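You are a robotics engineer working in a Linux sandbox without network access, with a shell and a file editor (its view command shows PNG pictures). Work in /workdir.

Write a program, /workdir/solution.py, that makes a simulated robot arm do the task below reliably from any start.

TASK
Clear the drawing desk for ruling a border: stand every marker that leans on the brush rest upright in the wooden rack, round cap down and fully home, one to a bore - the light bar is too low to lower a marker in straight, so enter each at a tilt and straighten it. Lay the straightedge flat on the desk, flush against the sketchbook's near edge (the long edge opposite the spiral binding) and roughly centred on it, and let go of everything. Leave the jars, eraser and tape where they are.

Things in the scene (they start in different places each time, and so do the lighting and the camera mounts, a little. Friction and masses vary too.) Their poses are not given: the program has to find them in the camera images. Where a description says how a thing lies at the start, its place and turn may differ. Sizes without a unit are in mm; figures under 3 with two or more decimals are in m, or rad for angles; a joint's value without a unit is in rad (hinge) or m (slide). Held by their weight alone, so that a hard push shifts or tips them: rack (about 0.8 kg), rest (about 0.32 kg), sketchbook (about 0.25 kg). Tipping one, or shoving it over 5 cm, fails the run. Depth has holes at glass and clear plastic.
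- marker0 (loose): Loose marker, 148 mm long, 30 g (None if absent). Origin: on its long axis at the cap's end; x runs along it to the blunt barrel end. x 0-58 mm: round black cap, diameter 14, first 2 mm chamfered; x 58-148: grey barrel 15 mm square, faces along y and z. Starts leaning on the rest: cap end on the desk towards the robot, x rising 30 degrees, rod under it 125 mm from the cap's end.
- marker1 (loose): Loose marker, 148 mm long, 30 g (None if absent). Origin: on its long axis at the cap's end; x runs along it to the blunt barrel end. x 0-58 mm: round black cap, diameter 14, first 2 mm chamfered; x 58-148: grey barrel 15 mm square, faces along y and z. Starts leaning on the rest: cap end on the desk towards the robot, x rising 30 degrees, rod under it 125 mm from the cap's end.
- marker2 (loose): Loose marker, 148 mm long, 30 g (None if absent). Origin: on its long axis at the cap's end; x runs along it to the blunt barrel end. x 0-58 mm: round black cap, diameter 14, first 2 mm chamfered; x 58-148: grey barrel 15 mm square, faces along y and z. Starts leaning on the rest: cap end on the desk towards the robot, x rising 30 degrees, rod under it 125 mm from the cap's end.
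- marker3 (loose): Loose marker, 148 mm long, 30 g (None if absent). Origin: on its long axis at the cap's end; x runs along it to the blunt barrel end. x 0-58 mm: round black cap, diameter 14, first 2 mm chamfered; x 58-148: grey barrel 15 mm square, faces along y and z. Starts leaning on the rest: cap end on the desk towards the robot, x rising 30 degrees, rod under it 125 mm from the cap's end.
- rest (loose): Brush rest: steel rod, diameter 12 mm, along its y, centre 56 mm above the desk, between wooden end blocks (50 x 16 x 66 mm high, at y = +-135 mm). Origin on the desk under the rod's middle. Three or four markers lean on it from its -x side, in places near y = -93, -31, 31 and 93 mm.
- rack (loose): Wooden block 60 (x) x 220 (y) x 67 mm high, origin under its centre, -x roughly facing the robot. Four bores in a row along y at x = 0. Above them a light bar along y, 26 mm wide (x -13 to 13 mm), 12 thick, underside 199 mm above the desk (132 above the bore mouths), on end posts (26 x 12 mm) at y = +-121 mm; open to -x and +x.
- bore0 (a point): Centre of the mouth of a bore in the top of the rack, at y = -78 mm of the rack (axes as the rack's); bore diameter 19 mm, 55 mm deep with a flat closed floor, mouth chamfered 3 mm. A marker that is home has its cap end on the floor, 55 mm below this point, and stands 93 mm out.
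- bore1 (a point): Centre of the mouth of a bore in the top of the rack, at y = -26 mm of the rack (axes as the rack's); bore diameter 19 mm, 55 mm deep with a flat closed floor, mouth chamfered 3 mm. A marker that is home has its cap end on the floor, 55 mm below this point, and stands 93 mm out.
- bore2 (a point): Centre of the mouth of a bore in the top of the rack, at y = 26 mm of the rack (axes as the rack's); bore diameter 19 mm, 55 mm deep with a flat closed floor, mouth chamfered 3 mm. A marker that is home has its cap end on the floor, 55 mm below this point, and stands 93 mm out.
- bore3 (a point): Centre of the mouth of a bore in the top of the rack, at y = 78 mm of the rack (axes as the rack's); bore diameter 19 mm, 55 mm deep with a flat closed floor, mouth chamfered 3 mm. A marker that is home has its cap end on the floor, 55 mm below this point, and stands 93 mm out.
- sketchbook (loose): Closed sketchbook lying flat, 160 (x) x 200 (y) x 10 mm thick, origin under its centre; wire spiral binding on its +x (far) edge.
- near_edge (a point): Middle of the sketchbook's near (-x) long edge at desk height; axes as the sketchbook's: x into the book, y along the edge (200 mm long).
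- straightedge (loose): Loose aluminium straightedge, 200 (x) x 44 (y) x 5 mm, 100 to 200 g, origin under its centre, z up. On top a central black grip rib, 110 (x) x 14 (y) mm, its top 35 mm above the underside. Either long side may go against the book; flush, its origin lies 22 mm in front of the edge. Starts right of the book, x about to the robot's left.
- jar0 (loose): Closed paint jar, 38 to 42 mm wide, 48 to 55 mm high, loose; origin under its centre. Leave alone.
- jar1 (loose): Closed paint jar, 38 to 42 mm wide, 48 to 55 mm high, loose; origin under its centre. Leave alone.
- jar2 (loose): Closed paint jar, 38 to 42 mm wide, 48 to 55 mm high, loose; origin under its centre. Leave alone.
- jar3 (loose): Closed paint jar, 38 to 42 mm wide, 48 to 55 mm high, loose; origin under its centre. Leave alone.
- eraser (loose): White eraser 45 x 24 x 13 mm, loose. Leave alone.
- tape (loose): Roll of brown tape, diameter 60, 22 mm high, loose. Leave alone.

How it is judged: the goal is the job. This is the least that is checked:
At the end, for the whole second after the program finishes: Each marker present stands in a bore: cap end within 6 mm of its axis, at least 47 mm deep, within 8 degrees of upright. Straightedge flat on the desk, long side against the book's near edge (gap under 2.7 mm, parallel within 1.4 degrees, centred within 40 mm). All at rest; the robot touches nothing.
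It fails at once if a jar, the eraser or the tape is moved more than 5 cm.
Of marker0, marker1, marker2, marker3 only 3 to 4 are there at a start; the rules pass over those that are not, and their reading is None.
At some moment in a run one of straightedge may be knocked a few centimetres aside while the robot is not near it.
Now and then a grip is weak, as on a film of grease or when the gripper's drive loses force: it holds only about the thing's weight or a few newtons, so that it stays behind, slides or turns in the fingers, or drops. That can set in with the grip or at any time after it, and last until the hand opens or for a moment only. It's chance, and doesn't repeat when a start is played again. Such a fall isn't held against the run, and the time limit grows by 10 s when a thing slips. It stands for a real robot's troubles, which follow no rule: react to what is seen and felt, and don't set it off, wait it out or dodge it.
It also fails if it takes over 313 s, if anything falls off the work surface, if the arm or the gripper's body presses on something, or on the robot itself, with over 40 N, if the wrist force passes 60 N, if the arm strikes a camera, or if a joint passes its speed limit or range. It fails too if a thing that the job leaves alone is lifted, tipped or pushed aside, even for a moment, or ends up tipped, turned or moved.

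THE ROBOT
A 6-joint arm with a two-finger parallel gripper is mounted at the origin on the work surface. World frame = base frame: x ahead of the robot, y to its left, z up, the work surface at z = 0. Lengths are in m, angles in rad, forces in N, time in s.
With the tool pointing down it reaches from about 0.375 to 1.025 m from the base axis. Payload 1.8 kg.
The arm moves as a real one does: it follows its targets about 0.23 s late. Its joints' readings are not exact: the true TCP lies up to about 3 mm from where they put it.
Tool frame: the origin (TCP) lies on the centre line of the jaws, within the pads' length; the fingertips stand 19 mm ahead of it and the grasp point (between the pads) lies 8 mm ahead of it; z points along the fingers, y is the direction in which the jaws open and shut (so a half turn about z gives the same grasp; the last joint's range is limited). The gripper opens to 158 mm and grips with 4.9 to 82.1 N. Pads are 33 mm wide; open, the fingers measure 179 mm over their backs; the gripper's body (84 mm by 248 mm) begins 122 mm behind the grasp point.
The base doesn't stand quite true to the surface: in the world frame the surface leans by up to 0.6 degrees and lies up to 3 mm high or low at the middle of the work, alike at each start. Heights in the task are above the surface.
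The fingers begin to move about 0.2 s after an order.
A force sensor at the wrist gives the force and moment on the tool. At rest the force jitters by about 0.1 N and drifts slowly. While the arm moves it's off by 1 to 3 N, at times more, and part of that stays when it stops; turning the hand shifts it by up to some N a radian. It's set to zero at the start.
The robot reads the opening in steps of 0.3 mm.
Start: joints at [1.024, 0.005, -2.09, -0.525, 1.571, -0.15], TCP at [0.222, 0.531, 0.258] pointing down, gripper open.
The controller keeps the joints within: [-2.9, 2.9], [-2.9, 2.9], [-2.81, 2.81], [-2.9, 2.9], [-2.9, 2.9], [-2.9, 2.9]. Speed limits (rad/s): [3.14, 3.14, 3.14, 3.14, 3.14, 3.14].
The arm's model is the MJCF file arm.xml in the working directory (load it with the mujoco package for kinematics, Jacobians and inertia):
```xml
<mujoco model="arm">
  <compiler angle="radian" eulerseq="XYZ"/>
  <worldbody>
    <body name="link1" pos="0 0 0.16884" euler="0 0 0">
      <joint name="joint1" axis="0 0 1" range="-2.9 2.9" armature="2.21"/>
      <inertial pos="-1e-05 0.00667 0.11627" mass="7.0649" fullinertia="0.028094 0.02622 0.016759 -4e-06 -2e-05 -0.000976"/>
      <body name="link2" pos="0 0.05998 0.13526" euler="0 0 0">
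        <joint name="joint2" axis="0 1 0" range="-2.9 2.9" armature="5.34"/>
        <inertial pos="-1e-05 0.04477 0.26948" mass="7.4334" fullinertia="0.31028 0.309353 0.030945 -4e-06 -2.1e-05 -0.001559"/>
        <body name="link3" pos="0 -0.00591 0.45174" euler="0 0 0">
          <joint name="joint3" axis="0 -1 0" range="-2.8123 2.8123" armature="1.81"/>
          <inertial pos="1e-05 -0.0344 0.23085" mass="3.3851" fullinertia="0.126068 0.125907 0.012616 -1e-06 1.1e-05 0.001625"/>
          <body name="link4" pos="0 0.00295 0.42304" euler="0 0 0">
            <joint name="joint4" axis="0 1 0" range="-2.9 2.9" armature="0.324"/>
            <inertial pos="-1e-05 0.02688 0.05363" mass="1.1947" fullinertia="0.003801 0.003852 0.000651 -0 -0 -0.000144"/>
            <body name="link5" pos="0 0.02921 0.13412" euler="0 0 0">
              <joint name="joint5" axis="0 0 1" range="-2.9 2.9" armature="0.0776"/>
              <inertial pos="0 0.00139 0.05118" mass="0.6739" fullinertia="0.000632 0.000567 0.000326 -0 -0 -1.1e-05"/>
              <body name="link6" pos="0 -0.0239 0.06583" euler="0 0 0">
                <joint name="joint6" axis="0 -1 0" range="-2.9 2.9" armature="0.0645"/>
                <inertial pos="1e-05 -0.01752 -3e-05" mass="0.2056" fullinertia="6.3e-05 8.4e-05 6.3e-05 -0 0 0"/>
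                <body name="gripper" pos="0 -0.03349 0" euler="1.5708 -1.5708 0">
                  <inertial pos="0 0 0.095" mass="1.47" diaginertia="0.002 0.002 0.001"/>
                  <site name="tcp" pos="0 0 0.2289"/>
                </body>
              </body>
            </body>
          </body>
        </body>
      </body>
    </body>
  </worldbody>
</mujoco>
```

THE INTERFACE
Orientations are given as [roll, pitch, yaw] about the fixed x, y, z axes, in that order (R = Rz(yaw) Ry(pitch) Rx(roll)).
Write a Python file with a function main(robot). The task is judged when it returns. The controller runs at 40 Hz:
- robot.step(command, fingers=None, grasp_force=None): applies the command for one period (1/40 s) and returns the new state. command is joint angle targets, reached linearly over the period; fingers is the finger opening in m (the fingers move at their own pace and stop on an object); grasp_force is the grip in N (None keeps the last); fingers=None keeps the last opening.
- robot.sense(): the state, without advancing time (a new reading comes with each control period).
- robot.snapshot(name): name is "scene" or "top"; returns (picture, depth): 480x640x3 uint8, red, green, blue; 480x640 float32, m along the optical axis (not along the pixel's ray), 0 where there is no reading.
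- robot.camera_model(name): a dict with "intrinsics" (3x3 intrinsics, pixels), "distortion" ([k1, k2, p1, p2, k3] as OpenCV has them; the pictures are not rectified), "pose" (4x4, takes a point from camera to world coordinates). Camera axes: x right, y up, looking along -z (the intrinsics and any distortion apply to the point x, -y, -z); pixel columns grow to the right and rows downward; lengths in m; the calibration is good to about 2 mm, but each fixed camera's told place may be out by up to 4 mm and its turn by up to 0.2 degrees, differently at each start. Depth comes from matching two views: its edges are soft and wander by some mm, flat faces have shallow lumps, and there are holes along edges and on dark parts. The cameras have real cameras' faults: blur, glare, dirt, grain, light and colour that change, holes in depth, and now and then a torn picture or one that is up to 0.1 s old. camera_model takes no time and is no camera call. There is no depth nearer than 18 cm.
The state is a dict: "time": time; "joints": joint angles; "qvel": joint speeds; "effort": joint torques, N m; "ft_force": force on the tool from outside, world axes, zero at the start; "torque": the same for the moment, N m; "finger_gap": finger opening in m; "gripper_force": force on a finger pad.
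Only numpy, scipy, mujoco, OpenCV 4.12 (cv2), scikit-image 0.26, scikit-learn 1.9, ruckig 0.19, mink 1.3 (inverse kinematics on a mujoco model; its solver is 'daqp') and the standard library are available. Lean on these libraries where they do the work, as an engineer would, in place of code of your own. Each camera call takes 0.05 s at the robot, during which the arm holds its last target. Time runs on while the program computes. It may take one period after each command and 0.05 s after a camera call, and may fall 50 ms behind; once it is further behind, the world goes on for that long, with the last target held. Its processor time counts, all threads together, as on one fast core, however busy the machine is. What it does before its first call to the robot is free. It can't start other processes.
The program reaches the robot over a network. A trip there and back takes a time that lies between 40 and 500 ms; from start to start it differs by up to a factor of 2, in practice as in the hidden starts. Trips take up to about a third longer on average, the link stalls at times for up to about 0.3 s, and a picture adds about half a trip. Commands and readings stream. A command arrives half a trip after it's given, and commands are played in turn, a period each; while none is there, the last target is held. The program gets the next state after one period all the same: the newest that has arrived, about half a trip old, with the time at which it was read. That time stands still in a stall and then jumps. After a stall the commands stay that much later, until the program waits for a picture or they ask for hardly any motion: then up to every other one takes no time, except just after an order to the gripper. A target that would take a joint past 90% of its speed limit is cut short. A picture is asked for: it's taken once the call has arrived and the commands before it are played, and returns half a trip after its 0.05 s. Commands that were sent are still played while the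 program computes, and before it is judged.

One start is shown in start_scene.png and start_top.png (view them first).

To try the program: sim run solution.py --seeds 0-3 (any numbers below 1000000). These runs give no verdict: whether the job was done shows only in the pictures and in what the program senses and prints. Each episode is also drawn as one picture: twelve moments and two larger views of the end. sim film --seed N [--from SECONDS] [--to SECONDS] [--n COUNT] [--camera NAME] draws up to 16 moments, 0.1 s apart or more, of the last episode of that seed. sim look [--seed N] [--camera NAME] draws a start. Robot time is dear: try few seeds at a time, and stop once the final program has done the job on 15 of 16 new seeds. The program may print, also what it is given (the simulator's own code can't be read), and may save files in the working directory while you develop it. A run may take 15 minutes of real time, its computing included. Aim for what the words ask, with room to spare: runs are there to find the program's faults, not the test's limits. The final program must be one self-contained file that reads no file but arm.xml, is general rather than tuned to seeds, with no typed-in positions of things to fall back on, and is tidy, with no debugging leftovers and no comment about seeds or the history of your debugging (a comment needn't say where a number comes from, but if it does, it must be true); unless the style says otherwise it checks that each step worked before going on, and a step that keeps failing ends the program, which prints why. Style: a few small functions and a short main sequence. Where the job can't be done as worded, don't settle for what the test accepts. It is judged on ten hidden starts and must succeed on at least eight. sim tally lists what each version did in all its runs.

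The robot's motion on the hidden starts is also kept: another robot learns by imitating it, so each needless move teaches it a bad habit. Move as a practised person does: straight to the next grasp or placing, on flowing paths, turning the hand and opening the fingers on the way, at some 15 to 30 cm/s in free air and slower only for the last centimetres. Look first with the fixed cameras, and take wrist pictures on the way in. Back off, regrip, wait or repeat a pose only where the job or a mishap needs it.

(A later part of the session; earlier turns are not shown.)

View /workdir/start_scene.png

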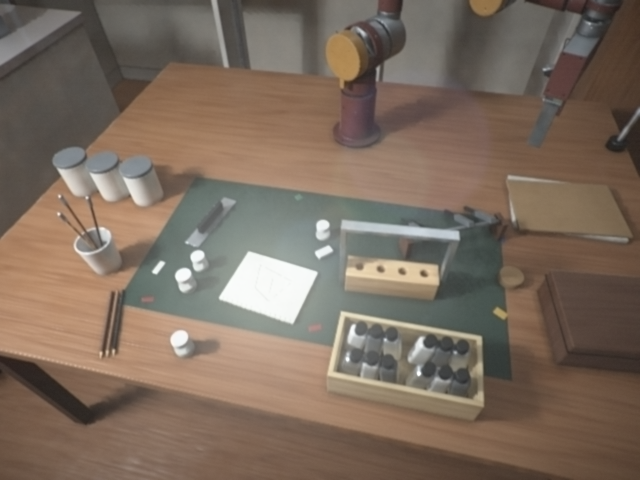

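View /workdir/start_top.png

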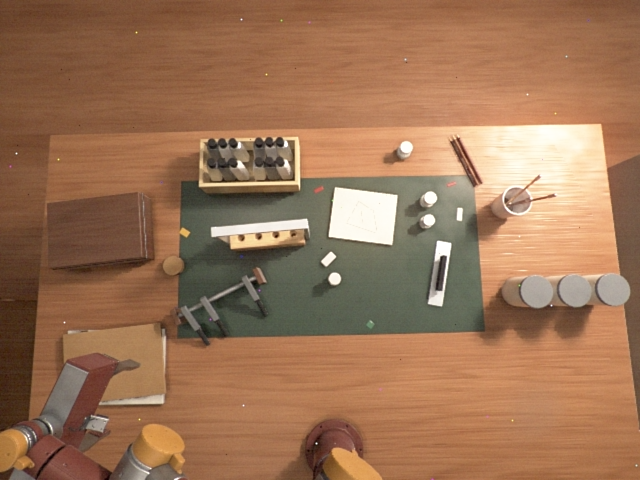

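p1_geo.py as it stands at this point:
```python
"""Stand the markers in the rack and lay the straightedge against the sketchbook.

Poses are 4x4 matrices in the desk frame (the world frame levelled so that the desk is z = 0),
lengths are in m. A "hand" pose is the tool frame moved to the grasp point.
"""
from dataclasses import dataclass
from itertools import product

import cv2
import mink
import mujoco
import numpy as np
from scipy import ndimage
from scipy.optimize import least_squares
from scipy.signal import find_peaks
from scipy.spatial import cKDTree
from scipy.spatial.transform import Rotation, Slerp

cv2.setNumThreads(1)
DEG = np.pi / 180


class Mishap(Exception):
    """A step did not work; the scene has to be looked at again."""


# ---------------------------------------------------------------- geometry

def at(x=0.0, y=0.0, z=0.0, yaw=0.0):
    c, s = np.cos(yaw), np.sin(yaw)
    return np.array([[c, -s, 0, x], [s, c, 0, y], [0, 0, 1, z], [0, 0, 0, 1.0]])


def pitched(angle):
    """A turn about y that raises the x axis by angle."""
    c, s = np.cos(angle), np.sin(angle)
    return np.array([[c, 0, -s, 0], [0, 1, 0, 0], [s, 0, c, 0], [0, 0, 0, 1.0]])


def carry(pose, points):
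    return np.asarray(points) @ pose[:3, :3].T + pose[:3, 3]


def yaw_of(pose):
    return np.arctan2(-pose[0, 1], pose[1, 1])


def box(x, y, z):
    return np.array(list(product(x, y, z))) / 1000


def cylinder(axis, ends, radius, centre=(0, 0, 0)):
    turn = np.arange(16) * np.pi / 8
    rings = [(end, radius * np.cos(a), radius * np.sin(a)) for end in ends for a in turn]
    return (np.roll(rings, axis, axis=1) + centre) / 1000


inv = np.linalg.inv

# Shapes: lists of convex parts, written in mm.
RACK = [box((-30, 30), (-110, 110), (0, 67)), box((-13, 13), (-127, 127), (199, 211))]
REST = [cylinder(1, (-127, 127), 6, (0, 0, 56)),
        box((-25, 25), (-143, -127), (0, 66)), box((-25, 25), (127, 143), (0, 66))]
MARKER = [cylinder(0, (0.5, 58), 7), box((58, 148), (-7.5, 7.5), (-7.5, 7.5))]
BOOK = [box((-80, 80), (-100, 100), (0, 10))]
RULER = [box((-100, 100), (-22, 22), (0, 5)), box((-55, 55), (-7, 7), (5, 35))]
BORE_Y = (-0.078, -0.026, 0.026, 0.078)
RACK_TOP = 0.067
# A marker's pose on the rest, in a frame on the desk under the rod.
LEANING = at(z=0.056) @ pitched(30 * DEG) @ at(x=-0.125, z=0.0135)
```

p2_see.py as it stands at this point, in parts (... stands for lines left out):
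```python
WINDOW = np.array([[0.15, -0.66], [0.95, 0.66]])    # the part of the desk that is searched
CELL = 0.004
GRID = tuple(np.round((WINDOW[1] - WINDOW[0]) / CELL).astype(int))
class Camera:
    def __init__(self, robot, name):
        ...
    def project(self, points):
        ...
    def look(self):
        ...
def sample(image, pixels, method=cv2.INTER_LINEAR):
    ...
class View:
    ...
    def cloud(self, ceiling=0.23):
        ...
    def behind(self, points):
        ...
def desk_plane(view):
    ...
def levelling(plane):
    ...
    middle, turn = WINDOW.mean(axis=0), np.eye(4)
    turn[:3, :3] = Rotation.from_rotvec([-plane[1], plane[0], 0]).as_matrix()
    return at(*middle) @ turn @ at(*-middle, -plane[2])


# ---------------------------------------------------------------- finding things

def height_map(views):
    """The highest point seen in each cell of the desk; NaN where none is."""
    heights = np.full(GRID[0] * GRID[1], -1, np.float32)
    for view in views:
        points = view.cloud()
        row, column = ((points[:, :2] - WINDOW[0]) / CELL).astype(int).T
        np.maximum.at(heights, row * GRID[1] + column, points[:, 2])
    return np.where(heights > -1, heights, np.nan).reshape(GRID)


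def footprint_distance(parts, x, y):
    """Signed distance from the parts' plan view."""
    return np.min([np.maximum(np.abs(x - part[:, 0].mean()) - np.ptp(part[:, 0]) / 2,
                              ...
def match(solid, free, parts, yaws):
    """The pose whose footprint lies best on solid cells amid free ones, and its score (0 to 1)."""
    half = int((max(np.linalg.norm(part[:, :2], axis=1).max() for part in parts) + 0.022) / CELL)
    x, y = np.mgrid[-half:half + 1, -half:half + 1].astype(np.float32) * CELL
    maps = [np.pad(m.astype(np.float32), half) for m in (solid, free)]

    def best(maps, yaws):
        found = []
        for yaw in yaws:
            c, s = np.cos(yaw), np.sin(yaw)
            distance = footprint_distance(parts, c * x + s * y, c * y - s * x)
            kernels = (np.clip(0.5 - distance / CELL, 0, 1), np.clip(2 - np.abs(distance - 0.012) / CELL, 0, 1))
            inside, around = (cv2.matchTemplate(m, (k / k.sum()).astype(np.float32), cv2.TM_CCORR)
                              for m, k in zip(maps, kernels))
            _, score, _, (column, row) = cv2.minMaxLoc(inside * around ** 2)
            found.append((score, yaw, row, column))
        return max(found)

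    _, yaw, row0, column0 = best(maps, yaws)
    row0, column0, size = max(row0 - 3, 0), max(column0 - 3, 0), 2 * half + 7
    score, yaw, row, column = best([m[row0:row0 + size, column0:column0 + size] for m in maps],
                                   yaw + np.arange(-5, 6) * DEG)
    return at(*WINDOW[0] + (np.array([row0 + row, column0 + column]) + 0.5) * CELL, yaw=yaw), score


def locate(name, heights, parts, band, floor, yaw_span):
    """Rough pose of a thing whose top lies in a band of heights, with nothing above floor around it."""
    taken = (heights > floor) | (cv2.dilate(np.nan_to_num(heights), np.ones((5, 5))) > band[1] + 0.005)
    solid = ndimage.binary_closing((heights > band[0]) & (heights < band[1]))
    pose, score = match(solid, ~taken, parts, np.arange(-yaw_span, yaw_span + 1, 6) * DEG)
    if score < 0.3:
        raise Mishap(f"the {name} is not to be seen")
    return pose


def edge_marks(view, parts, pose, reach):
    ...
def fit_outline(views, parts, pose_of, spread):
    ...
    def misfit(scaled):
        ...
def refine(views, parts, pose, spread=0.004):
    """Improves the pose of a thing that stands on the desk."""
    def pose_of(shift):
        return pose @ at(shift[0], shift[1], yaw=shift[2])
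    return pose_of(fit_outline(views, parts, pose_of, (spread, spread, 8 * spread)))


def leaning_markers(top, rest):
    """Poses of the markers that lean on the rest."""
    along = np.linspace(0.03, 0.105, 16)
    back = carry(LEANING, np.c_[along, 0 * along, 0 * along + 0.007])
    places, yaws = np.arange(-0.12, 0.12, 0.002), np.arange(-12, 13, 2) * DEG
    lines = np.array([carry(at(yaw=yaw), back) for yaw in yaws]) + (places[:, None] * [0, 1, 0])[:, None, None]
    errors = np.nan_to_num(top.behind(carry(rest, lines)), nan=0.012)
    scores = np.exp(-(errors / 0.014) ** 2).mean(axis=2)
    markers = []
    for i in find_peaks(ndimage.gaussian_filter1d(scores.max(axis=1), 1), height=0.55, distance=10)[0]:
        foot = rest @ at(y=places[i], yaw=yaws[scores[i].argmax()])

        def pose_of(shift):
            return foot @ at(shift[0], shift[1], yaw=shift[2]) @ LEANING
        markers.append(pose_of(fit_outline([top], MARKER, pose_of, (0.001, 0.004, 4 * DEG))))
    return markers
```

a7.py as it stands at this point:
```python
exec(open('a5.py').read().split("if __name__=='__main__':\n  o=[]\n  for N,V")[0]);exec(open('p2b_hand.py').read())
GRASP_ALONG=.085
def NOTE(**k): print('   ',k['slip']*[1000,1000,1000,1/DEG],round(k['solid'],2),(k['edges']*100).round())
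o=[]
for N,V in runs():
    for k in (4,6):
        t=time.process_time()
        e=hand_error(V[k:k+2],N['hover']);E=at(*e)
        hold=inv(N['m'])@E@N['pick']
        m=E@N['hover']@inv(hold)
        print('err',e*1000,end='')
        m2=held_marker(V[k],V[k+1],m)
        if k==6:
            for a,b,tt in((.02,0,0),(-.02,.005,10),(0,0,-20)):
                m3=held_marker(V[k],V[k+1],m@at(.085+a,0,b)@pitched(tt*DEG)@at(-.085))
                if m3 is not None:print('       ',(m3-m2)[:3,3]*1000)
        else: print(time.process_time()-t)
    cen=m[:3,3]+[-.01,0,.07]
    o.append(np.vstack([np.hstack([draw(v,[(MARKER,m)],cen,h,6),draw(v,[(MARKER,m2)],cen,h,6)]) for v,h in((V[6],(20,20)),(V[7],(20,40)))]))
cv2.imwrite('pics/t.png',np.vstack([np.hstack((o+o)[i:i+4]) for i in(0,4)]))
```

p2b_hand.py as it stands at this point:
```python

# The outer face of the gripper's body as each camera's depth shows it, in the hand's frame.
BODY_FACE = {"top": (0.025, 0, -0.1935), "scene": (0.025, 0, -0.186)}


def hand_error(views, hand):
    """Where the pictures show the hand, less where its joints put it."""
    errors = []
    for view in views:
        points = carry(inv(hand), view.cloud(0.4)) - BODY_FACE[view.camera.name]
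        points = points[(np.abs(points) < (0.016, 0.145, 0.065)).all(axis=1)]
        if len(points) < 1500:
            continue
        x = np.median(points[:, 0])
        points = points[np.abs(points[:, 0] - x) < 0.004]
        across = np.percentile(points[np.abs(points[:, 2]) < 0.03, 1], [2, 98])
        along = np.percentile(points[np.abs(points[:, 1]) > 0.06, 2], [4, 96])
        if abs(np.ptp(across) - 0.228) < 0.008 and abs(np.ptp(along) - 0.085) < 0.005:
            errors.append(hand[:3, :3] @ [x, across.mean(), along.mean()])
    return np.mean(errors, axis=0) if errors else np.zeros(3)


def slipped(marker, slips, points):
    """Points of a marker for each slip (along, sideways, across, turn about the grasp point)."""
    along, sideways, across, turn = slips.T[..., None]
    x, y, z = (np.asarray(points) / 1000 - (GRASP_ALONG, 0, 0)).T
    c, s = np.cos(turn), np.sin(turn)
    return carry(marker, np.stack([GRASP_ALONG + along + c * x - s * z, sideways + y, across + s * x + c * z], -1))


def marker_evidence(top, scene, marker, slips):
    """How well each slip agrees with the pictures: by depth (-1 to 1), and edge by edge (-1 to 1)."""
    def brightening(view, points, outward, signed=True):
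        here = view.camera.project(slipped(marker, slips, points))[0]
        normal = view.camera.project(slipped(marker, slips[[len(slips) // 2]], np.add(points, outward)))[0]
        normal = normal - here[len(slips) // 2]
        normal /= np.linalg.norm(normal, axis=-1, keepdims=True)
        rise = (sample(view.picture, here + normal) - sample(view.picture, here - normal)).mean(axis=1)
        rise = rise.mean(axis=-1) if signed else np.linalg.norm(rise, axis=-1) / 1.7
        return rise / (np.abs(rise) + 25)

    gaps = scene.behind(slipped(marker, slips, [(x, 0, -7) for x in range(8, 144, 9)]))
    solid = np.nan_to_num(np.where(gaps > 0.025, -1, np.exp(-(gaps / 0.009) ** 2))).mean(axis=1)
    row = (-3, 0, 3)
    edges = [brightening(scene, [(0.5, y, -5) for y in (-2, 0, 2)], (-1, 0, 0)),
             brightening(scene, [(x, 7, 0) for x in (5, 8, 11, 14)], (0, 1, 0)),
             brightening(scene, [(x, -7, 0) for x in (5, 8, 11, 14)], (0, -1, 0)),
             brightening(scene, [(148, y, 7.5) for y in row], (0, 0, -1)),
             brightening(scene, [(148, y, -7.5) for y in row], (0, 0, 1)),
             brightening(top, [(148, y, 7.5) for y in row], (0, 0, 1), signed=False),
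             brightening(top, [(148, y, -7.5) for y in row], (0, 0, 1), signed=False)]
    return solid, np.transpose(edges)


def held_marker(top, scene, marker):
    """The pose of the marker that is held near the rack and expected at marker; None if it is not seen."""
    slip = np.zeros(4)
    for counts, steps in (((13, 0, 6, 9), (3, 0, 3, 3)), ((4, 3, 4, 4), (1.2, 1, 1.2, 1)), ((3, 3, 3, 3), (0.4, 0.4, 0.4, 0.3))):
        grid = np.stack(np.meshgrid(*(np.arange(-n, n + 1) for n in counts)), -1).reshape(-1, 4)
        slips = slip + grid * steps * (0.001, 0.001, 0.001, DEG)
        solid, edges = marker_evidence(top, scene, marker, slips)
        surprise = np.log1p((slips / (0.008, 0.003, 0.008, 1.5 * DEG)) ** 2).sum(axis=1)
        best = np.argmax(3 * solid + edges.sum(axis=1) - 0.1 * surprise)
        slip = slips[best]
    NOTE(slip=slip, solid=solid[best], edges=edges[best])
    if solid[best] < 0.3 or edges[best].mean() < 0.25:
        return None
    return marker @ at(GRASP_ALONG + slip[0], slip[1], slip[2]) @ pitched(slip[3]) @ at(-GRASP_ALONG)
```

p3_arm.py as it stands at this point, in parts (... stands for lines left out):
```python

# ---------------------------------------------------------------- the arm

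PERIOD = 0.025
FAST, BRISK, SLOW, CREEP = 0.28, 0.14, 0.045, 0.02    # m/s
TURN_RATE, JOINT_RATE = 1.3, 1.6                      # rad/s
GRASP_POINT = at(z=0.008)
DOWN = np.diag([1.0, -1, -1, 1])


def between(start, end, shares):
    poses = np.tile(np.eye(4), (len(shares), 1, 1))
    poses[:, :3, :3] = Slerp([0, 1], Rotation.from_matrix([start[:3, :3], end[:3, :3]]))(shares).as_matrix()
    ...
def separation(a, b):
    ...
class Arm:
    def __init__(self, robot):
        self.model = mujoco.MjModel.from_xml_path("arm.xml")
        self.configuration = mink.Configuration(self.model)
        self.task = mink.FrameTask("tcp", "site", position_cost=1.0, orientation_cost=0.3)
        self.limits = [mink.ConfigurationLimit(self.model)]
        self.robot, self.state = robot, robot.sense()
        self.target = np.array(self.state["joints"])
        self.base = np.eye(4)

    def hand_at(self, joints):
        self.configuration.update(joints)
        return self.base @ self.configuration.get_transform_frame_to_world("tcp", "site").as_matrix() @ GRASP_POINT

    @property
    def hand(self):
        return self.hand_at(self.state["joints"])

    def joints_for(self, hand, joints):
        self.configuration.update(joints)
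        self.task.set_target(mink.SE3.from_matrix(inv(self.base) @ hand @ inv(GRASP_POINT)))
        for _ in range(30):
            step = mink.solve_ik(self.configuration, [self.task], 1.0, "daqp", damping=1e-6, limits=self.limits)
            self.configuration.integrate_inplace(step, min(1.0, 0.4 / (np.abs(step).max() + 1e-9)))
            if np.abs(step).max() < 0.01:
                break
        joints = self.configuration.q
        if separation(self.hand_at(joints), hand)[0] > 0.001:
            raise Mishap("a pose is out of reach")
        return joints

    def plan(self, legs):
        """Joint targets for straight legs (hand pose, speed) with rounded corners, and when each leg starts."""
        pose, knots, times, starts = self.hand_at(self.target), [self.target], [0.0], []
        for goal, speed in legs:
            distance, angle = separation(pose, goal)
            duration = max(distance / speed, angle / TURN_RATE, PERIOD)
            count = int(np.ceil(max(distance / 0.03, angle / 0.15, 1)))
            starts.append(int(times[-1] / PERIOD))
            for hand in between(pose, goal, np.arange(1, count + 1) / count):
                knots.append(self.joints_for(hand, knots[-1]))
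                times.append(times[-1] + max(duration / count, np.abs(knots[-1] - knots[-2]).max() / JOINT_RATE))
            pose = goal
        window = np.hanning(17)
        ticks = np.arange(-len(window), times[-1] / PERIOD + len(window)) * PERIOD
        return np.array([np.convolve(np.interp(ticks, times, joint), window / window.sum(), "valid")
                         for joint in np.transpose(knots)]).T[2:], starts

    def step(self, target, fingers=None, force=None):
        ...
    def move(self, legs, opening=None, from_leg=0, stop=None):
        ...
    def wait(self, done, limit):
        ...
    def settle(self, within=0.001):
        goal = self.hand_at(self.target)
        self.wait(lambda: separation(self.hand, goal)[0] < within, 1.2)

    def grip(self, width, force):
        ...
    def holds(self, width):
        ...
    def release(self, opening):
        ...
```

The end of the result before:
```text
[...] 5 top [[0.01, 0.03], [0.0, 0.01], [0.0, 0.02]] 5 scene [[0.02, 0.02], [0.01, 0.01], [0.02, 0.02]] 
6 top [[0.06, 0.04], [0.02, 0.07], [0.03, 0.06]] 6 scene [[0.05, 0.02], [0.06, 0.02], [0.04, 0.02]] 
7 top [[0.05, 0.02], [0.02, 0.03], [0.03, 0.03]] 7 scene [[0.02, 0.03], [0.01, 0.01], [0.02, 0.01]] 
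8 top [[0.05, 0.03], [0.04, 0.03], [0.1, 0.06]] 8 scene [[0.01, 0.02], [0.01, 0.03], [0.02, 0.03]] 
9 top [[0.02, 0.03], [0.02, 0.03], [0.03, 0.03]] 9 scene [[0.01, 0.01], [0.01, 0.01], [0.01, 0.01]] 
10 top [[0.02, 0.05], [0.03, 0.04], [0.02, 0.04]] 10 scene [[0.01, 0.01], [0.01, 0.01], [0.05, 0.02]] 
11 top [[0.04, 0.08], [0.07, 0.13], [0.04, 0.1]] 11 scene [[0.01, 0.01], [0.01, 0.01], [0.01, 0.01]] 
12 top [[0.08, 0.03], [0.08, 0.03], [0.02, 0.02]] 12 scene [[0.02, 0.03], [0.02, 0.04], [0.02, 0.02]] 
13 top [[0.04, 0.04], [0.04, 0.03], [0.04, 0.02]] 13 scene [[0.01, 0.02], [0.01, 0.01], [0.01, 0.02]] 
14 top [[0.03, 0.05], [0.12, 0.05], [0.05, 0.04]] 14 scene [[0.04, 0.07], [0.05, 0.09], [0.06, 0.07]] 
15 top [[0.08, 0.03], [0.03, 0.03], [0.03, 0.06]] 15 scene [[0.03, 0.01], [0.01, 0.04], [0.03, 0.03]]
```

```bash
cd /workdir; python - <<'E'
s=open('p1_geo.py').read()
s=s.replace("from scipy.spatial import cKDTree\n","")
s=s.replace('''# A marker's pose on the rest''','''MARKER_WIDTH, RIB_WIDTH = 0.015, 0.014
GRASP_ALONG = 0.082    # where a marker is held, from the cap's end
# A marker's pose on the rest''')
s=s.replace('''RULER = [box((-100, 100), (-22, 22), (0, 5)), box((-55, 55), (-7, 7), (5, 35))]
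''','''RULER = [box((-100, 100), (-22, 22), (0, 5)), box((-55, 55), (-7, 7), (5, 35))]
GRIPPER_BODY = [box((-58, 28), (-124, 124), (-237, -122)), box((-35, 35), (-35, 35), (-340, -237))]
FINGERS = [box((-17, 17), (-32, 32), (-122, 11))]
''')
s=s.replace('''inv = np.linalg.inv
''','''def distance_to(parts, pose, points):
    """Distance of each point from the nearest part's bounding box; negative inside."""
    local = carry(inv(pose), points)
    beyond = np.array([np.maximum(part.min(axis=0) - local, local - part.max(axis=0)) for part in parts])
    return (np.linalg.norm(np.maximum(beyond, 0), axis=2) + np.minimum(beyond.max(axis=2), 0)).min(axis=0)


''').replace("DEG = np.pi / 180\n","DEG = np.pi / 180\ninv = np.linalg.inv\n").replace("\n\n\n\n#","\n\n\n#")
open('p1_geo.py','w').write(s)

s=open('p2_see.py').read()
s=s.replace('''def height_map(views):
    """The highest point seen in each cell of the desk; NaN where none is."""
    heights = np.full(GRID[0] * GRID[1], -1, np.float32)
    for view in views:
        points = view.cloud()
        row, column = ((points[:, :2] - WINDOW[0]) / CELL).astype(int).T
        np.maximum.at(heights, row * GRID[1] + column, points[:, 2])
''','''def height_map(points):
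    """The highest point in each cell of the desk; NaN where there is none."""
    heights = np.full(GRID[0] * GRID[1], -1, points.dtype)
    row, column = ((points[:, :2] - WINDOW[0]) / CELL).astype(int).T
    np.maximum.at(heights, row * GRID[1] + column, points[:, 2])
''')
s=s.replace('''    maps = [np.pad(m.astype(np.float32), half) for m in (solid, free)]

    def best(maps, yaws):
        found = []
''','''    maps = [np.pad(m.astype(np.float32), half) for m in (solid, free)]

    def best(yaws, left, upper, width, height):
        found = []
        crops = [m[upper:upper + height + 2 * half, left:left + width + 2 * half] for m in maps]
''').replace("for m, k in zip(maps, kernels))","for m, k in zip(crops, kernels))").replace("found.append((score, yaw, row, column))","found.append((score, yaw, upper + row, left + column))")
a=s.index("    _, yaw, row0");b=s.index("def locate")
s=s[:a]+'''    if not solid.any():
        return np.eye(4), 0.0
    _, yaw, row, column = best(yaws, *cv2.boundingRect(solid.astype(np.uint8)))
    score, yaw, row, column = best(yaw + np.arange(-4, 5) * DEG, max(column - 3, 0), max(row - 3, 0), 7, 7)
    return at(*WINDOW[0] + (np.array([row, column]) + 0.5) * CELL, yaw=yaw), score


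'''+s[b:]
s=s.replace('''def leaning_markers''','''def find_rack(view):
    return refine([view], RACK, locate("rack", height_map(view.cloud()), RACK[1:], (0.19, 0.225), 0.15, 24))


def find_ruler(views, near=None):
    points = np.vstack([view.cloud(0.07) for view in views])
    if near is not None:
        points = points[np.linalg.norm(points - near[:3, 3], axis=1) < 0.2]
    ruler = locate("straightedge", height_map(points), RULER[1:], (0.024, 0.052), 0.02, 90)
    rib = points[distance_to([box((-45, 45), (-6, 6), (24, 52))], ruler, points) < 0]
    propped = np.percentile(rib[:, 2], 75) - 0.035
    return refine(views, RULER, at(z=propped if propped > 0.004 else 0) @ ruler)


def leaning_markers''')
s+='''
def filled_bores(scene, rack):
    """The bores in which a marker stands."""
    filled = []
    for bore, y in enumerate(BORE_Y):
        lines = np.array([[(0.007, y + lean * (z - 0.03), z) for z in np.linspace(0.095, 0.15, 12)]
                          for lean in np.linspace(-0.1, 0.1, 9)])
        if (np.abs(scene.behind(carry(rack, lines))) < 0.025).mean(axis=1).max() > 0.6:
            filled.append(bore)
    return filled


def fallen_marker(views, points):
    """The pose of a marker that lies anyhow, from the points that nothing else explains."""
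    solid = ndimage.binary_closing(np.isfinite(height_map(points)))
    plan, score = match(solid, ~solid, [box((-70, 70), (-7, 7), (0, 15))], np.arange(0, 180, 6) * DEG)
    if score < 0.2:
        raise Mishap("a marker is missing and not to be seen")
    x, y, z = carry(inv(plan), points).T
    slices = [(np.abs(x - middle) < 0.006) & (np.abs(y) < 0.008) for middle in np.arange(-0.054, 0.06, 0.012)]
    ridge = np.array([(x[s].mean(), np.percentile(z[s], 80)) for s in slices if s.any()])
    slope, height = theilslopes(ridge[:, 1], ridge[:, 0], method="joint")[:2]
    flat = abs(slope) < 0.08 and height < 0.019
    middle = plan @ at(z=0.0075 if flat else height - 0.007) @ pitched(0 if flat else np.arctan(slope))
    ends = carry(middle, [[(side * x, 0, 0.004) for x in np.linspace(0.025, 0.06, 8)] for side in (-1, 1)])
    shades = sum(np.log(np.median(sample(view.picture, view.camera.project(ends)[0]), axis=(1, 2)) + 5)
                 * (np.nanmedian(np.nan_to_num(view.behind(ends)), axis=1) > -0.02).all() for view in views)
    if shades[0] > shades[1]:
        middle = middle @ at(yaw=np.pi)

    def pose_of(shift):
        return middle @ at(shift[0], shift[1], yaw=shift[2]) @ at(x=-0.074)
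    return pose_of(fit_outline(views, MARKER, pose_of, (0.006, 0.003, 3 * DEG)))

'''
open('p2_see.py','w').write(s)
s=open('p1_geo.py').read().replace("import Rotation, Slerp\n","import Rotation, Slerp\nfrom scipy.stats import theilslopes\n");open('p1_geo.py','w').write(s)

s=open('p2b_hand.py').read()
a=s.index("    gaps = scene.behind");b=s.index("    row = (-3")
s=s[:a]+'''    gaps = scene.behind(slipped(marker, slips, [(x, 0, -7) for x in range(8, 144, 9)]))
    solid = np.nan_to_num(np.where(gaps > 0.025, -1, np.exp(-(gaps / 0.009) ** 2))).mean(axis=1)
    ends = ~(scene.behind(slipped(marker, slips, [(x, 0, 7) for x in (153, 158, 163)])) < 0.02)
'''+s[b:].replace("return solid, np.transpose(edges)","return solid - 0.3 * (1 - ends.mean(axis=1)), np.transpose(edges)")
a=s.index("    slip = np.zeros(4)");b=s.index("    return marker @ at(GRASP")
s=s[:a]+'''    random = np.random.default_rng(0)
    unit = np.array([0.001, 0.001, 0.001, DEG])
    slips = np.vstack([np.mgrid[-36:37:4, :1, -16:17:4, -30:31:3].reshape(4, -1).T,
                       random.normal(size=(1500, 4)) * (4, 1.5, 4, 0.7)]) * unit
    for spread in (1.8, 1.0, 0.5, 0.25, 0.0):
        solid, edges = marker_evidence(top, scene, marker, slips)
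        moved = (slips / unit / (10, 4, 10, 1.5)) ** 2
        order = np.argsort(0.6 * (moved / (1 + moved)).sum(axis=1) - 3 * solid - edges.sum(axis=1))
        slip, solid, edges = slips[order[0]], solid[order[0]], edges[order[0]]
        slips = np.repeat(slips[order[:40]], 30, axis=0) + random.normal(size=(1200, 4)) * spread * unit
    NOTE(slip=slip, solid=solid, edges=edges)
    if solid < 0.25 or edges.mean() < 0.2:
        return None
'''+s[b:]
open('p2b_hand.py','w').write(s)

s=open('p3_arm.py').read()
s=s.replace('''        self.base = np.eye(4)
''','''        self.base = np.eye(4)    # the robot's base in the desk frame
''')
s=s.replace('''    def joints_for''','''    @property
    def goal(self):
        return self.hand_at(self.target)

    def joints_for''')
s=s.replace('''    def plan(self, legs):''','''    def reaches(self, hands):
        """Whether the hand can go through these poses with room left in every joint."""
        joints = self.target
        try:
            for hand in hands:
                joints = self.joints_for(hand, joints)
                if (np.abs(joints) > self.model.jnt_range[:, 1] - 0.07).any():
                    return False
        except Mishap:
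            return False
        return True

    def plan(self, legs):''')
s=s.replace("range(30)","range(14)").replace("pose, knots, times, starts = self.hand_at(self.target),","pose, knots, times, starts = self.goal,").replace("goal = self.hand_at(self.target)\n        self.wait","goal = self.goal\n        self.wait")
s=s.replace('''        return np.array([np.convolve(np.interp(ticks, times, joint), window / window.sum(), "valid")
                         for joint in np.transpose(knots)]).T[2:], starts''','''        path = np.array([np.convolve(np.interp(ticks, times, joint), window / window.sum(), "valid")
                         for joint in np.transpose(knots)]).T
        return (path + LEAD * np.gradient(path, PERIOD, axis=0))[2:], starts''')
s=s.replace("GRASP_POINT = at","LEAD = 0.08                                           # s of the joints' lag that the targets make up for\nGRASP_POINT = at")
s=s.replace("window = np.hanning(17)","window = np.hanning(19)")
a=s.index("    def grip(")
s=s[:a]+'''    def feel(self, limit):
        """A test for whether the force on the tool has changed by more than limit from now on."""
        start = np.array(self.state["ft_force"])
        change = np.zeros(3)

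        def pressed():
            change[:] += 0.4 * (self.state["ft_force"] - start - change)
            return np.linalg.norm(change) > limit
        return pressed

    def grip(self, width, force):
        """Closes the fingers on a thing; raises unless they stop firmly at its width."""
        self.step(self.target, 0.0, force)
        if not self.wait(lambda: self.holds(width) and self.state["gripper_force"] > 0.6 * force, 1.6):
            raise Mishap("the fingers got no firm grip")

    def holds(self, width):
        return abs(self.state["finger_gap"] - width) < 0.0025

    def release(self, opening):
        self.step(self.target, opening)
        if not self.wait(lambda: self.state["finger_gap"] > opening - 0.005, 2.0):
            raise Mishap("the fingers do not open")

'''
open('p3_arm.py','w').write(s)
E
cat > p4_job.py <<'E'

# ---------------------------------------------------------------- what is on the desk

class Desk:
    """The two cameras, brought into one frame, and what they last showed."""

    def __init__(self, robot):
        self.cameras = [Camera(robot, name) for name in ("top", "scene")]
        self.first = top, scene = self.look()
        levels = [levelling(desk_plane(view)) for view in self.first]
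        for camera, level in zip(self.cameras, levels):
            camera.pose = level @ camera.pose
        self.rack = find_rack(top)
        disagreement = (self.rack - find_rack(scene))[:2, 3]
        scene.camera.pose = at(*disagreement) @ scene.camera.pose
        self.base = at(*disagreement / 2) @ between(*levels, [0.5])[0]
        self.survey(self.first)
        self.first_markers = list(self.leaning)
        if len(self.leaning) < 3:
            raise Mishap("fewer than three markers are to be seen on the rest")

    def look(self):
        return [camera.look() for camera in self.cameras]

    def survey(self, views):
        """Finds everything in pictures taken with the arm out of the way."""
        top, scene = self.views = views
        points = top.cloud()
        heights = height_map(points)
        self.rack = refine(views, RACK, locate("rack", heights, RACK[1:], (0.19, 0.225), 0.15, 24))
        self.rest = refine([top], REST, locate("brush rest", heights, REST, (0.04, 0.09), 0.04, 48))
        self.book = refine(views, BOOK, locate("sketchbook", heights, BOOK, (0.006, 0.018), 0.006, 24))
        self.ruler = find_ruler([top])
        self.leaning = leaning_markers(top, self.rest)
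        self.filled = filled_bores(scene, self.rack)
        raised = ndimage.binary_opening(np.nan_to_num(heights) > 0.008, np.ones((2, 2)))
        arch = [(x, y, z) for x in (-13, 0, 13) for y, z in [*product(range(-127, 128, 8), (199, 211)),
                                                             *product((-127, -115, 115, 127), range(0, 200, 8))]]
        self.obstacles = np.vstack([np.c_[WINDOW[0] + (np.argwhere(raised) + 0.5) * CELL, heights[raised]],
                                    carry(self.rack, np.array(arch) / 1000)])

    def forget(self, parts, pose):
        """Takes a thing that is about to be grasped out of the obstacles."""
        self.obstacles = self.obstacles[distance_to(parts, pose, self.obstacles) > 0.008]

    def clearance(self, parts, poses):
        """The least room, up to 5 cm, that the parts have in these poses."""
        room = 0.05
        for pose in poses:
            corners = carry(pose, np.vstack(parts))
            near = cv2.inRange(self.obstacles[None], corners.min(axis=0) - room, corners.max(axis=0) + room)[0] > 0
            room = distance_to(parts, pose, self.obstacles[near]).min(initial=room)
        return room

    def unexplained(self):
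        """Points that were not there at first, or were a marker then, and belong to no known thing."""
        found = []
        for view, first in zip(self.views, self.first):
            before = cv2.erode(np.where(first.depth > 0, first.depth, 9), np.ones((3, 3)))
            new = cv2.medianBlur(view.depth, 3) < before - 0.006
            points = view.cloud(0.17)
            points = points[points[:, 2] > 0.008]
            keep = sample(new.astype(np.uint8), view.camera.project(points)[0][None], cv2.INTER_NEAREST)[0] > 0
            for marker in self.first_markers:
                keep |= distance_to(MARKER, marker, points) < 0.03
            found.append(points[keep])
        points = np.vstack(found)
        standing = [box((-12, 12), (1000 * BORE_Y[b] - 12, 1000 * BORE_Y[b] + 12), (67, 160)) for b in self.filled]
        known = [(RACK + standing, self.rack), (REST, self.rest), (BOOK, self.book), (RULER, self.ruler)]
        for parts, pose in known + [(MARKER, marker) for marker in self.leaning]:
            points = points[distance_to(parts, pose, points) > 0.005]
        return points


def route(desk, start, goal, held=None):
    """Legs from start to goal through free air: straight, or bent back and up round what is in the way."""
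    def room(*hands):
        hands = np.vstack([between(a, b, np.linspace(0, 1, 9)) for a, b in pairwise(hands)])
        rooms = [desk.clearance(GRIPPER_BODY, hands), desk.clearance(FINGERS, hands)]
        return min(rooms + ([desk.clearance(MARKER, hands @ inv(held))] if held is not None else []))

    enough = min(0.022, room(start, start) - 0.002, room(goal, goal) - 0.002)
    options = []
    for back, up in ((0, 0), (0.03, 0.02), (0.06, 0.03), (0.1, 0.04), (0.04, 0.1), (0.12, 0.12)):
        via = at(x=-back, z=up) @ between(start, goal, [0.5])[0]
        options.append((room(start, via, goal), via))
        if options[-1][0] > enough:
            break
    return [(max(options, key=lambda option: option[0])[1], FAST), (goal, FAST)]


def take(arm, desk, grasp, opening, width, force, rise=0.08):
    """Goes to a grasp, the last part straight down, and closes the fingers."""
    arm.move(route(desk, arm.goal, at(z=rise) @ grasp, None), opening) if False else None


# ---------------------------------------------------------------- the markers
E
python - <<'E'
s=open('/workdir/p4_job.py').read()
s=s[:s.index("def take(")]+'''def take(arm, legs, grasp, opening, width, force):
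    """Follows the legs to above a grasp, comes straight down and closes the fingers."""
    legs = legs + [(at(z=0.03) @ grasp, BRISK), (grasp, GENTLE)]
    if not arm.move(legs, opening, len(legs) > 4, stop=arm.feel(12)):
        raise Mishap("the hand met something on its way to a grasp")
    arm.settle(0.0015)
    arm.grip(width, force)


def bring(arm, legs, width):
    """Carries the held thing along the legs."""
    if not arm.move(legs, stop=lambda: not arm.holds(width)):
        raise Mishap("the thing slipped out of the fingers")


# ---------------------------------------------------------------- the markers

MARKER_GRIP = 10.0    # N; light, so that a marker that touches the bore turns in the fingers and the rack stays
# The way into a bore: the cap end's x in the rack (mm), its depth (mm), the tilt to the robot (degrees).
APPROACH, HOVER = (-45, -48, 10), (-10, -16, 14)
ENTRY = [((-1, -6, 14), SLOW), ((0.6, 5, 13), CREEP), ((1.3, 16, 11.5), CREEP), ((1.5, 22, 9), CREEP),
         ((1.3, 29, 4.5), CREEP), ((0, 38, 0), SLOW), ((0, 51, 0), SLOW)]


def in_bore(rack, bore, stage):
    x, depth, tilt = stage
    return rack @ at(x / 1000, BORE_Y[bore], RACK_TOP - depth / 1000) @ pitched((90 + tilt) * DEG)


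def choose_grasp(arm, desk, marker):
    """A free bore and the hand's pose on the marker.

    Leaning the hand towards the rack at the grasp keeps joint 4 in range at the bore,
    but brings the gripper's body nearer to the light bar.
    """
    y = (inv(desk.rack) @ marker)[1, 3]
    bores = sorted(set(range(4)) - set(desk.filled), key=lambda bore: abs(BORE_Y[bore] - y))
    options = []
    for lean in (18, 21, 15, 24, 13, 27, 11, 30, 9):
        held = at(x=GRASP_ALONG) @ pitched(-(30 + lean) * DEG) @ DOWN
        room = desk.clearance(GRIPPER_BODY, [at(z=z) @ marker @ held for z in (0, 0.02, 0.04)])
        options += [(min(room, 0.022), bore, held) for bore in bores]
    for room, bore, held in sorted(options, key=lambda option: -option[0]):
        if room > 0.004 and arm.reaches([in_bore(desk.rack, bore, stage) @ held for stage in (APPROACH, HOVER)]):
            NOTE(room=room, bore=bore, lean=np.arcsin(held[2, 0]) / DEG)
            return bore, held
    raise Mishap("no grasp on a marker is clear of the light bar and reaches a bore")


def lean_on_rest(arm, desk, marker, held):
    """Carries the held marker to a pose on the rest and lets go."""
    hand = at(z=0.002) @ marker @ held
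    clear = at(z=0.07) @ arm.goal
    bring(arm, [(clear, BRISK), *route(desk, clear, at(z=0.08) @ hand, held), (at(z=0.02) @ hand, BRISK),
                (hand, SLOW)], MARKER_WIDTH)
    arm.settle(0.002)
    arm.release(0.028)


def line_up(arm, desk, bore, held, calibrate):
    """Looks at the marker held over a bore. Returns the hand's pose on it as seen, or None if it is not seen."""
    arm.settle()
    desk.views = top, scene = desk.look()
    desk.rack = refine(desk.views, RACK, desk.rack, 0.002)
    marker = arm.hand @ inv(held)
    if calibrate:
        error = at(*hand_error(desk.views, arm.hand))
        arm.base = error @ arm.base
        marker = error @ marker
    seen = held_marker(top, scene, marker)
    NOTE(line=marker, seen=seen, rack=desk.rack, base=arm.base, cams=[c.pose for c in desk.cameras])
    return None if seen is None else inv(seen) @ arm.hand


def stand_marker(arm, desk, marker):
    """Takes a marker from the rest and stands it in a bore."""
    bore, planned = choose_grasp(arm, desk, marker)
    grasp, held = marker @ planned, planned
    beside = 0.127 - abs((inv(desk.rest) @ grasp)[1, 3]) - MARKER_WIDTH / 2 - 0.0105    # finger to end block
    desk.forget(MARKER, marker)
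    away = [(arm.goal @ at(z=-0.065), BRISK)] if desk.filled and arm.goal[2, 3] < 0.12 else []
    legs = away + route(desk, away[0][0] if away else arm.goal, at(z=0.08) @ grasp)
    take(arm, legs, grasp, MARKER_WIDTH + np.clip(beside, 0.009, 0.02), MARKER_WIDTH, MARKER_GRIP)

    def hand(stage):
        return in_bore(desk.rack, bore, stage) @ held

    lifted = at(z=0.085) @ grasp
    legs = [(at(z=0.02) @ grasp, BRISK), (lifted, FAST), *route(desk, lifted, hand(APPROACH), held)]
    for attempt in range(4):
        bring(arm, legs + [(hand(HOVER), BRISK)], MARKER_WIDTH)
        expected, held = held, line_up(arm, desk, bore, held, attempt == 0)
        if held is None:
            held = expected
            break
        shift, turn = separation(held, planned)
        if shift > 0.016 or turn > 8 * DEG or not arm.reaches([hand(HOVER)]):
            break
        legs = []
        if separation(inv(held), inv(expected))[0] > 0.011:
            continue
        # The fingertips stay 5 mm above the rack, however far down the barrel they hold.
        lowest = 1000 * (held[0, 3] - 0.025)
        entry = [(hand((x, min(depth, lowest), tilt)), speed) for (x, depth, tilt), speed in ENTRY]
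        pressed = arm.feel(4.0)
        if arm.move(entry, stop=pressed):
            arm.settle(0.002)
            arm.release(0.031)
            desk.filled.append(bore)
            return
        print("a marker caught on its way into a bore")
        depth = 1000 * (RACK_TOP - (arm.hand @ inv(held))[2, 3])
        legs = [(pose, SLOW) for (pose, _), (stage, _) in zip(entry, ENTRY) if stage[1] < depth][::-1]
    arm.move([(at(z=0.02) @ in_bore(desk.rack, bore, APPROACH) @ planned, BRISK)])
    lean_on_rest(arm, desk, marker, held)
    raise Mishap("a marker did not go in and was put back")


def recover_marker(arm, desk):
    """Picks up a marker that has fallen and leans it on the rest again."""
    marker = fallen_marker(desk.views, desk.unexplained())
    desk.forget(MARKER, marker)
    taken = [(inv(desk.rest) @ other)[1, 3] for other in desk.leaning]
    place = max((0.031, -0.031, 0.085, -0.085), key=lambda y: min([0.04] + [abs(y - other) for other in taken]))
    leaning = desk.rest @ at(y=place) @ LEANING
    options = []
    for along, skew, pitch, flip in product((82, 70, 100, 120), (0, -25, 25), (0, -20, 20), (0, 180)):
        held = at(x=along / 1000, z=0.008 + 0.00022 * abs(pitch)) @ pitched(pitch * DEG) @ at(yaw=flip * DEG) @ DOWN
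        grasp = marker @ at(x=along / 1000, yaw=skew * DEG) @ at(x=-along / 1000) @ held
        half = 14 + 0.4 * abs(skew)
        pads = [box((-17, 17), (side * half, side * (half + 11)), (-60, 11)) for side in (-1, 1)]
        room = min(desk.clearance(GRIPPER_BODY, [grasp, at(z=0.04) @ grasp]) - 0.01,
                   desk.clearance(pads, [grasp, at(z=0.02) @ grasp]), 0.006)
        awkward = abs(along - 82) / 40 + abs(skew) / 25 + abs(pitch) / 20
        options.append((room - 0.001 * awkward, grasp, held, 2 * half / 1000))
    for room, grasp, held, opening in sorted(options, key=lambda option: -option[0]):
        legs = route(desk, arm.goal, at(z=0.1) @ grasp) if room > -0.008 else []
        if legs and arm.reaches([legs[0][0], grasp, between(grasp, leaning @ held, [0.5])[0], leaning @ held]):
            NOTE(stray=marker, room=room, grasp=grasp)
            take(arm, legs, grasp, opening, MARKER_WIDTH, 2 * MARKER_GRIP)
            return lean_on_rest(arm, desk, leaning, held)
    raise Mishap("a fallen marker lies where the hand cannot get at it")


# ---------------------------------------------------------------- the straightedge

RULER_GRIP = 20.0
RULER_HELD = at(z=0.024) @ DOWN
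PRESS = 0.003    # how far past the book's edge the straightedge is steered, to close any gap


def nearest_turn(ruler, hand):
    """Of the straightedge's two like poses, the one that takes less turning of the hand."""
    return min((ruler, ruler @ at(yaw=np.pi)), key=lambda pose: separation(pose @ RULER_HELD, hand)[1])


def ruler_is_flush(desk):
    pose = inv(desk.book) @ desk.ruler
    NOTE(flush=pose[:3, 3] * 1000 + (102, 0, 0), skew=pose[0, 0] / DEG)
    return abs(pose[0, 3] + 0.102) < 0.005 and abs(pose[1, 3]) < 0.035 and abs(pose[0, 0]) < 2.5 * DEG


def look_from_above_ruler(arm, desk):
    arm.settle(0.004)
    views = desk.look()
    desk.ruler = find_ruler(views, desk.ruler)
    desk.book = refine(views, BOOK, desk.book, 0.002)
    desk.filled = filled_bores(views[1], desk.rack)


def lay_ruler(arm, desk):
    """Takes the straightedge from under the hand and slides it against the book."""
    ruler = nearest_turn(desk.ruler, arm.goal)
    grasp = ruler @ RULER_HELD
    desk.forget(RULER, desk.ruler)
    places = [desk.book @ at(-0.102, y, yaw=np.pi / 2) for y in (0, -0.01, 0.01, -0.02, 0.02)]
    front = [box((-100, 100), (-10, 34), (0, 60))]
    place = max(places, key=lambda pose: min(desk.clearance(front, [pose]), 0.01))
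    take(arm, [(at(z=0.06) @ grasp, BRISK)], grasp, 0.044, RIB_WIDTH, RULER_GRIP)

    flush = nearest_turn(place, grasp) @ RULER_HELD
    inward = desk.book[:3, 0]
    before = at(*-0.012 * inward) @ flush
    footprint = [box((-115, 115), (-37, 37), (0, 100))]
    passed = np.any([distance_to(footprint, pose @ inv(RULER_HELD), desk.obstacles) < 0
                     for pose in between(grasp, before, np.linspace(0, 0.9, 12))], axis=0)
    lift = at(z=desk.obstacles[passed, 2].max(initial=0.01) + 0.018)
    NOTE(place=place, book=desk.book, ruler=ruler, lift=lift[2, 3], base=arm.base)
    bring(arm, [(lift @ grasp, BRISK), (lift @ before, FAST), (at(z=0.004) @ before, GENTLE),
                (at(*-0.004 * inward + (0, 0, 0.003)) @ flush, SLOW),
                (at(*PRESS * inward + (0, 0, 0.002)) @ flush, CREEP),
                (at(*PRESS * inward) @ flush, CREEP)], RIB_WIDTH)
    arm.settle()
    arm.release(0.04)
    desk.ruler = place


# ---------------------------------------------------------------- the job

def withdraw(arm):
    """Lets go and backs out along the fingers."""
    if arm.state["finger_gap"] < 0.022:
        arm.release(0.028)
    return [(arm.goal @ at(z=-0.075), BRISK)]


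def do_markers(arm, desk):
    if len(desk.filled) + len(desk.leaning) < len(desk.first_markers):
        recover_marker(arm, desk)
        return False
    # An inner marker goes first: the outer ones leave the fingers little room before the hand has been sighted.
    desk.leaning.sort(key=lambda marker: abs((inv(desk.rest) @ marker)[1, 3]))
    while desk.leaning:
        stand_marker(arm, desk, desk.leaning.pop(0))
    return True


def do_ruler(arm, desk):
    desk.ruler = find_ruler(desk.views, desk.ruler)
    legs = withdraw(arm) if arm.goal[2, 3] < 0.12 else []
    above = at(z=0.075) @ nearest_turn(desk.ruler, DOWN) @ RULER_HELD
    legs += route(desk, legs[0][0] if legs else arm.goal, above)
    arm.move(legs, 0.044, len(legs) - 1)
    for attempt in range(5):
        look_from_above_ruler(arm, desk)
        if len(desk.filled) < len(desk.first_markers):
            raise Mishap("a marker is not in its bore")
        if ruler_is_flush(desk):
            return
        try:
            lay_ruler(arm, desk)
        except Mishap as mishap:
            print("straightedge:", mishap)
        arm.move(withdraw(arm))
    raise Mishap("the straightedge does not stay against the book")


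def main(robot):
    arm = Arm(robot)
    desk = Desk(robot)
    arm.base = desk.base
    aside = arm.goal
    for _ in range(8):
        try:
            if do_markers(arm, desk):
                do_ruler(arm, desk)
                print("done")
                return
        except Mishap as mishap:
            print(mishap)
        legs = withdraw(arm)
        arm.move(legs + route(desk, legs[0][0], aside))
        arm.settle(0.01)
        desk.survey(desk.look())
    print("giving up")
'''
open('/workdir/p4_job.py','w').write(s)
E
sed -i 's/from itertools import product/from itertools import pairwise, product/' p1_geo.py
sed -i 's/^FAST, BRISK, SLOW, CREEP = .*/FAST, BRISK, GENTLE, SLOW, CREEP = 0.28, 0.15, 0.07, 0.045, 0.022    # m\/s/' p3_arm.py
cat > mk.sh <<'E'
cat p1_geo.py p2_see.py p2b_hand.py p3_arm.py p4_job.py > core.py; cat core.py rec.py > dev.py
E
sh mk.sh
cat > off.py <<'E'
import time,pickle,glob,sys
exec(open('core.py').read())
np.set_printoptions(precision=3,suppress=True,linewidth=170)
def NOTE(**k):
    if 'lean' in k:print('  r%.0f b%d l%.0f'%(k['room']*1e3,k['bore'],-k['lean']-30),end='')
    if 'lift' in k:print('  lift %.3f'%k['lift'],(inv(k['book'])@k['place'])[1,3].round(3),end='')
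class Fake:
    def __init__(s,d):s.d=d;s.q=np.array([1.024,.005,-2.09,-.525,1.571,-.15]);s.g=.158;s.Q=[];s.f=0
    def camera_model(s,n):return s.d[n+'_m']
    def snapshot(s,n):return s.d[n][0]
    def sense(s):return dict(joints=s.q,finger_gap=s.g,gripper_force=s.f,ft_force=np.zeros(3))
    def step(s,q,g=None,f=None):
        s.q=q;s.Q.append(q)
        if g is not None:s.g=max(g,.0145)
        if f:s.f=f
        return s.sense()
line_up=lambda arm,desk,bore,held,c:held
_r=route
def route(desk,a,b,held=None):
    l=_r(desk,a,b,held);d=np.linalg.norm(l[0][0][:3,3]-(a+b)[:3,3]/2)
    hs=np.vstack([between(x,y,np.linspace(0,1,20)) for x,y in pairwise([a,l[0][0],b])])
    c=[desk.clearance(GRIPPER_BODY,hs),desk.clearance(FINGERS,hs)]+([desk.clearance(MARKER,hs@inv(held))] if held is not None else [])
    if d>.001 or min(c)<.012:print(' [via %.0f c'%(d*1e3),(np.array(c)*1e3).round(),end=']')
    return l
for f in sorted(glob.glob('data/g_*')):
    r=Fake(pickle.load(open(f,'rb')));arm=Arm(r);t=time.process_time();desk=Desk(r);arm.base=desk.base;t1=time.process_time()
    print(len(desk.leaning),desk.filled,len(desk.obstacles),end='')
    try:
        do_markers(arm,desk)
        n=len(desk.filled);calls=[]
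        look_from_above_ruler=lambda a,d:None
        do_ruler(arm,desk)
    except Mishap as e:print(' FAIL',e,end='')
    Q=np.array(r.Q);print('\n      T %.1f cpu %.2f %.2f vmax %.2f'%(len(Q)/40,t1-t,time.process_time()-t1,np.abs(np.diff(Q,axis=0)).max()*40),np.abs(Q).max(0))
E
OPENBLAS_NUM_THREADS=1 python off.py
```

```text
3 [] 9218  r22 b1 l18 [via 108 c [50. 26.]]  r22 b2 l18  r22 b0 l18  lift 0.037 0.0
      T 32.8 cpu 0.30 0.22 vmax 1.79 [1.024 0.959 2.512 2.674 1.755 1.153]
4 [] 9712  r22 b2 l18  r22 b3 l18  r22 b1 l18 [via 0 c [50. 12.]]  r22 b0 l18  lift 0.039 -0.01
      T 41.1 cpu 0.32 0.27 vmax 1.80 [1.024 0.945 2.51  2.661 1.808 2.131]
3 [] 9233  r22 b3 l18 [via 170 c [50. 28.]] [via 36 c [50. 25. 38.]]  r22 b2 l18 [via 0 c [50. 12.]] [via 36 c [50. 24. 37.]]  r22 b1 l18  lift 0.032 0.0
      T 32.7 cpu 0.31 0.22 vmax 1.79 [1.024 0.95  2.54  2.699 1.785 2.204]
4 [] 9246  r22 b3 l18 [via 36 c [50. 27. 26.]]  r22 b2 l18 [via 0 c [50. 12.]]  r22 b1 l18  r22 b0 l18  lift 0.039 0.0
      T 40.6 cpu 0.30 0.25 vmax 1.78 [1.024 0.958 2.532 2.656 1.879 1.238]
4 [] 9436  r22 b3 l15 [via 36 c [50. 28. 29.]]  r22 b0 l15 [via 36 c [50. 28. 25.]]  r22 b2 l18  r17 b1 l18  lift 0.038 0.0
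      T 41.8 cpu 0.30 0.27 vmax 1.80 [1.024 1.016 2.63  2.83  1.908 0.911]
3 [] 9418  r22 b3 l18 [via 108 c [50. 15.]] [via 36 c [50. 27. 24.]]  r22 b2 l18 [via 0 c [50. 12.]] [via 36 c [50. 27. 24.]]  r22 b1 l18 [via 36 c [50. 27. 39.]]  lift 0.032 0.0
      T 32.6 cpu 0.30 0.23 vmax 1.79 [1.024 0.952 2.543 2.678 1.759 0.806]
3 [] 9291  r22 b1 l21 [via 36 c [50. 14.]] [via 67 c [50. 22. 37.]]  r22 b0 l21 [via 67 c [50. 31.]] [via 67 c [50. 27. 39.]]  r22 b3 l24 [via 170 c [50. -6.]] [via 170 c [50. 24. 39.]] [via 0 c [50. 12.]]  lift 0.038 0.0
      T 35.0 cpu 0.30 0.28 vmax 1.74 [1.024 0.948 2.725 2.821 1.991 0.907]
3 [] 9500  r22 b3 l18  r22 b2 l18 [via 0 c [50. 12.]]  r22 b1 l18  lift 0.035 0.0
      T 33.1 cpu 0.29 0.22 vmax 1.78 [1.024 0.948 2.642 2.629 1.836 2.484]
3 [] 9231  r22 b3 l18 [via 36 c [50. 26. 36.]]  r22 b2 l18 [via 0 c [50. 12.]] [via 36 c [50. 27. 39.]]  r22 b1 l18  lift 0.036 0.0
      T 32.8 cpu 0.29 0.20 vmax 1.75 [1.024 0.958 2.681 2.654 1.836 2.05 ]
4 [] 9614  r22 b3 l18 [via 36 c [50. 27.]] [via 36 c [50. 25. 24.]]  r22 b2 l21 [via 0 c [50. 12.]] [via 36 c [50. 27. 33.]]  r22 b1 l21 [via 36 c [50. 27. 35.]]  r11 b0 l21  lift 0.036 0.0
      T 41.0 cpu 0.31 0.28 vmax 1.80 [1.024 0.987 2.694 2.802 1.822 2.104]
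3 [] 9373  r22 b2 l18 [via 36 c [50. 27. 28.]]  r22 b3 l18  r20 b1 l21 [via 0 c [48. 12.]]  lift 0.030 0.0
      T 33.5 cpu 0.30 0.22 vmax 1.80 [1.024 0.974 2.645 2.799 1.753 1.075]
3 [] 9111  r22 b3 l18 [via 36 c [50. 25.]] [via 36 c [50. 27. 30.]]  r22 b2 l18 [via 0 c [50. 12.]] [via 36 c [50. 27. 34.]]  r22 b1 l18  lift 0.037 0.0
      T 32.7 cpu 0.30 0.21 vmax 1.79 [1.024 0.953 2.583 2.687 1.787 2.411]
4 [] 9408  r22 b3 l18 [via 36 c [50. 21.]]  r22 b2 l18 [via 0 c [50. 12.]]  r22 b1 l18 [via 36 c [50. 27. 38.]]  r22 b0 l18  lift 0.037 0.0
      T 40.9 cpu 0.29 0.25 vmax 1.80 [1.024 0.961 2.587 2.722 1.788 2.095]
4 [] 9541  r22 b2 l18 [via 36 c [50. 27. 25.]]  r22 b3 l18  r6 b1 l18 [via 0 c [30. 12.]]  r22 b0 l21  lift 0.037 -0.02
      T 41.6 cpu 0.32 0.26 vmax 1.79 [1.024 0.975 2.703 2.79  1.781 1.976]
3 [] 9420  r22 b3 l18 [via 36 c [50. 26.]]  r22 b2 l18 [via 0 c [50. 12.]]  r22 b1 l18  lift 0.036 0.0
      T 32.9 cpu 0.30 0.21 vmax 1.80 [1.024 0.991 2.636 2.812 1.991 2.337]
4 [] 9596  r22 b3 l18 [via 108 c [50. 24.]]  r22 b2 l18 [via 0 c [50. 12.]]  r22 b1 l18  r22 b0 l18  lift 0.035 -0.0
      T 41.5 cpu 0.30 0.26 vmax 1.80 [1.024 0.977 2.676 2.799 1.785 0.895]
```

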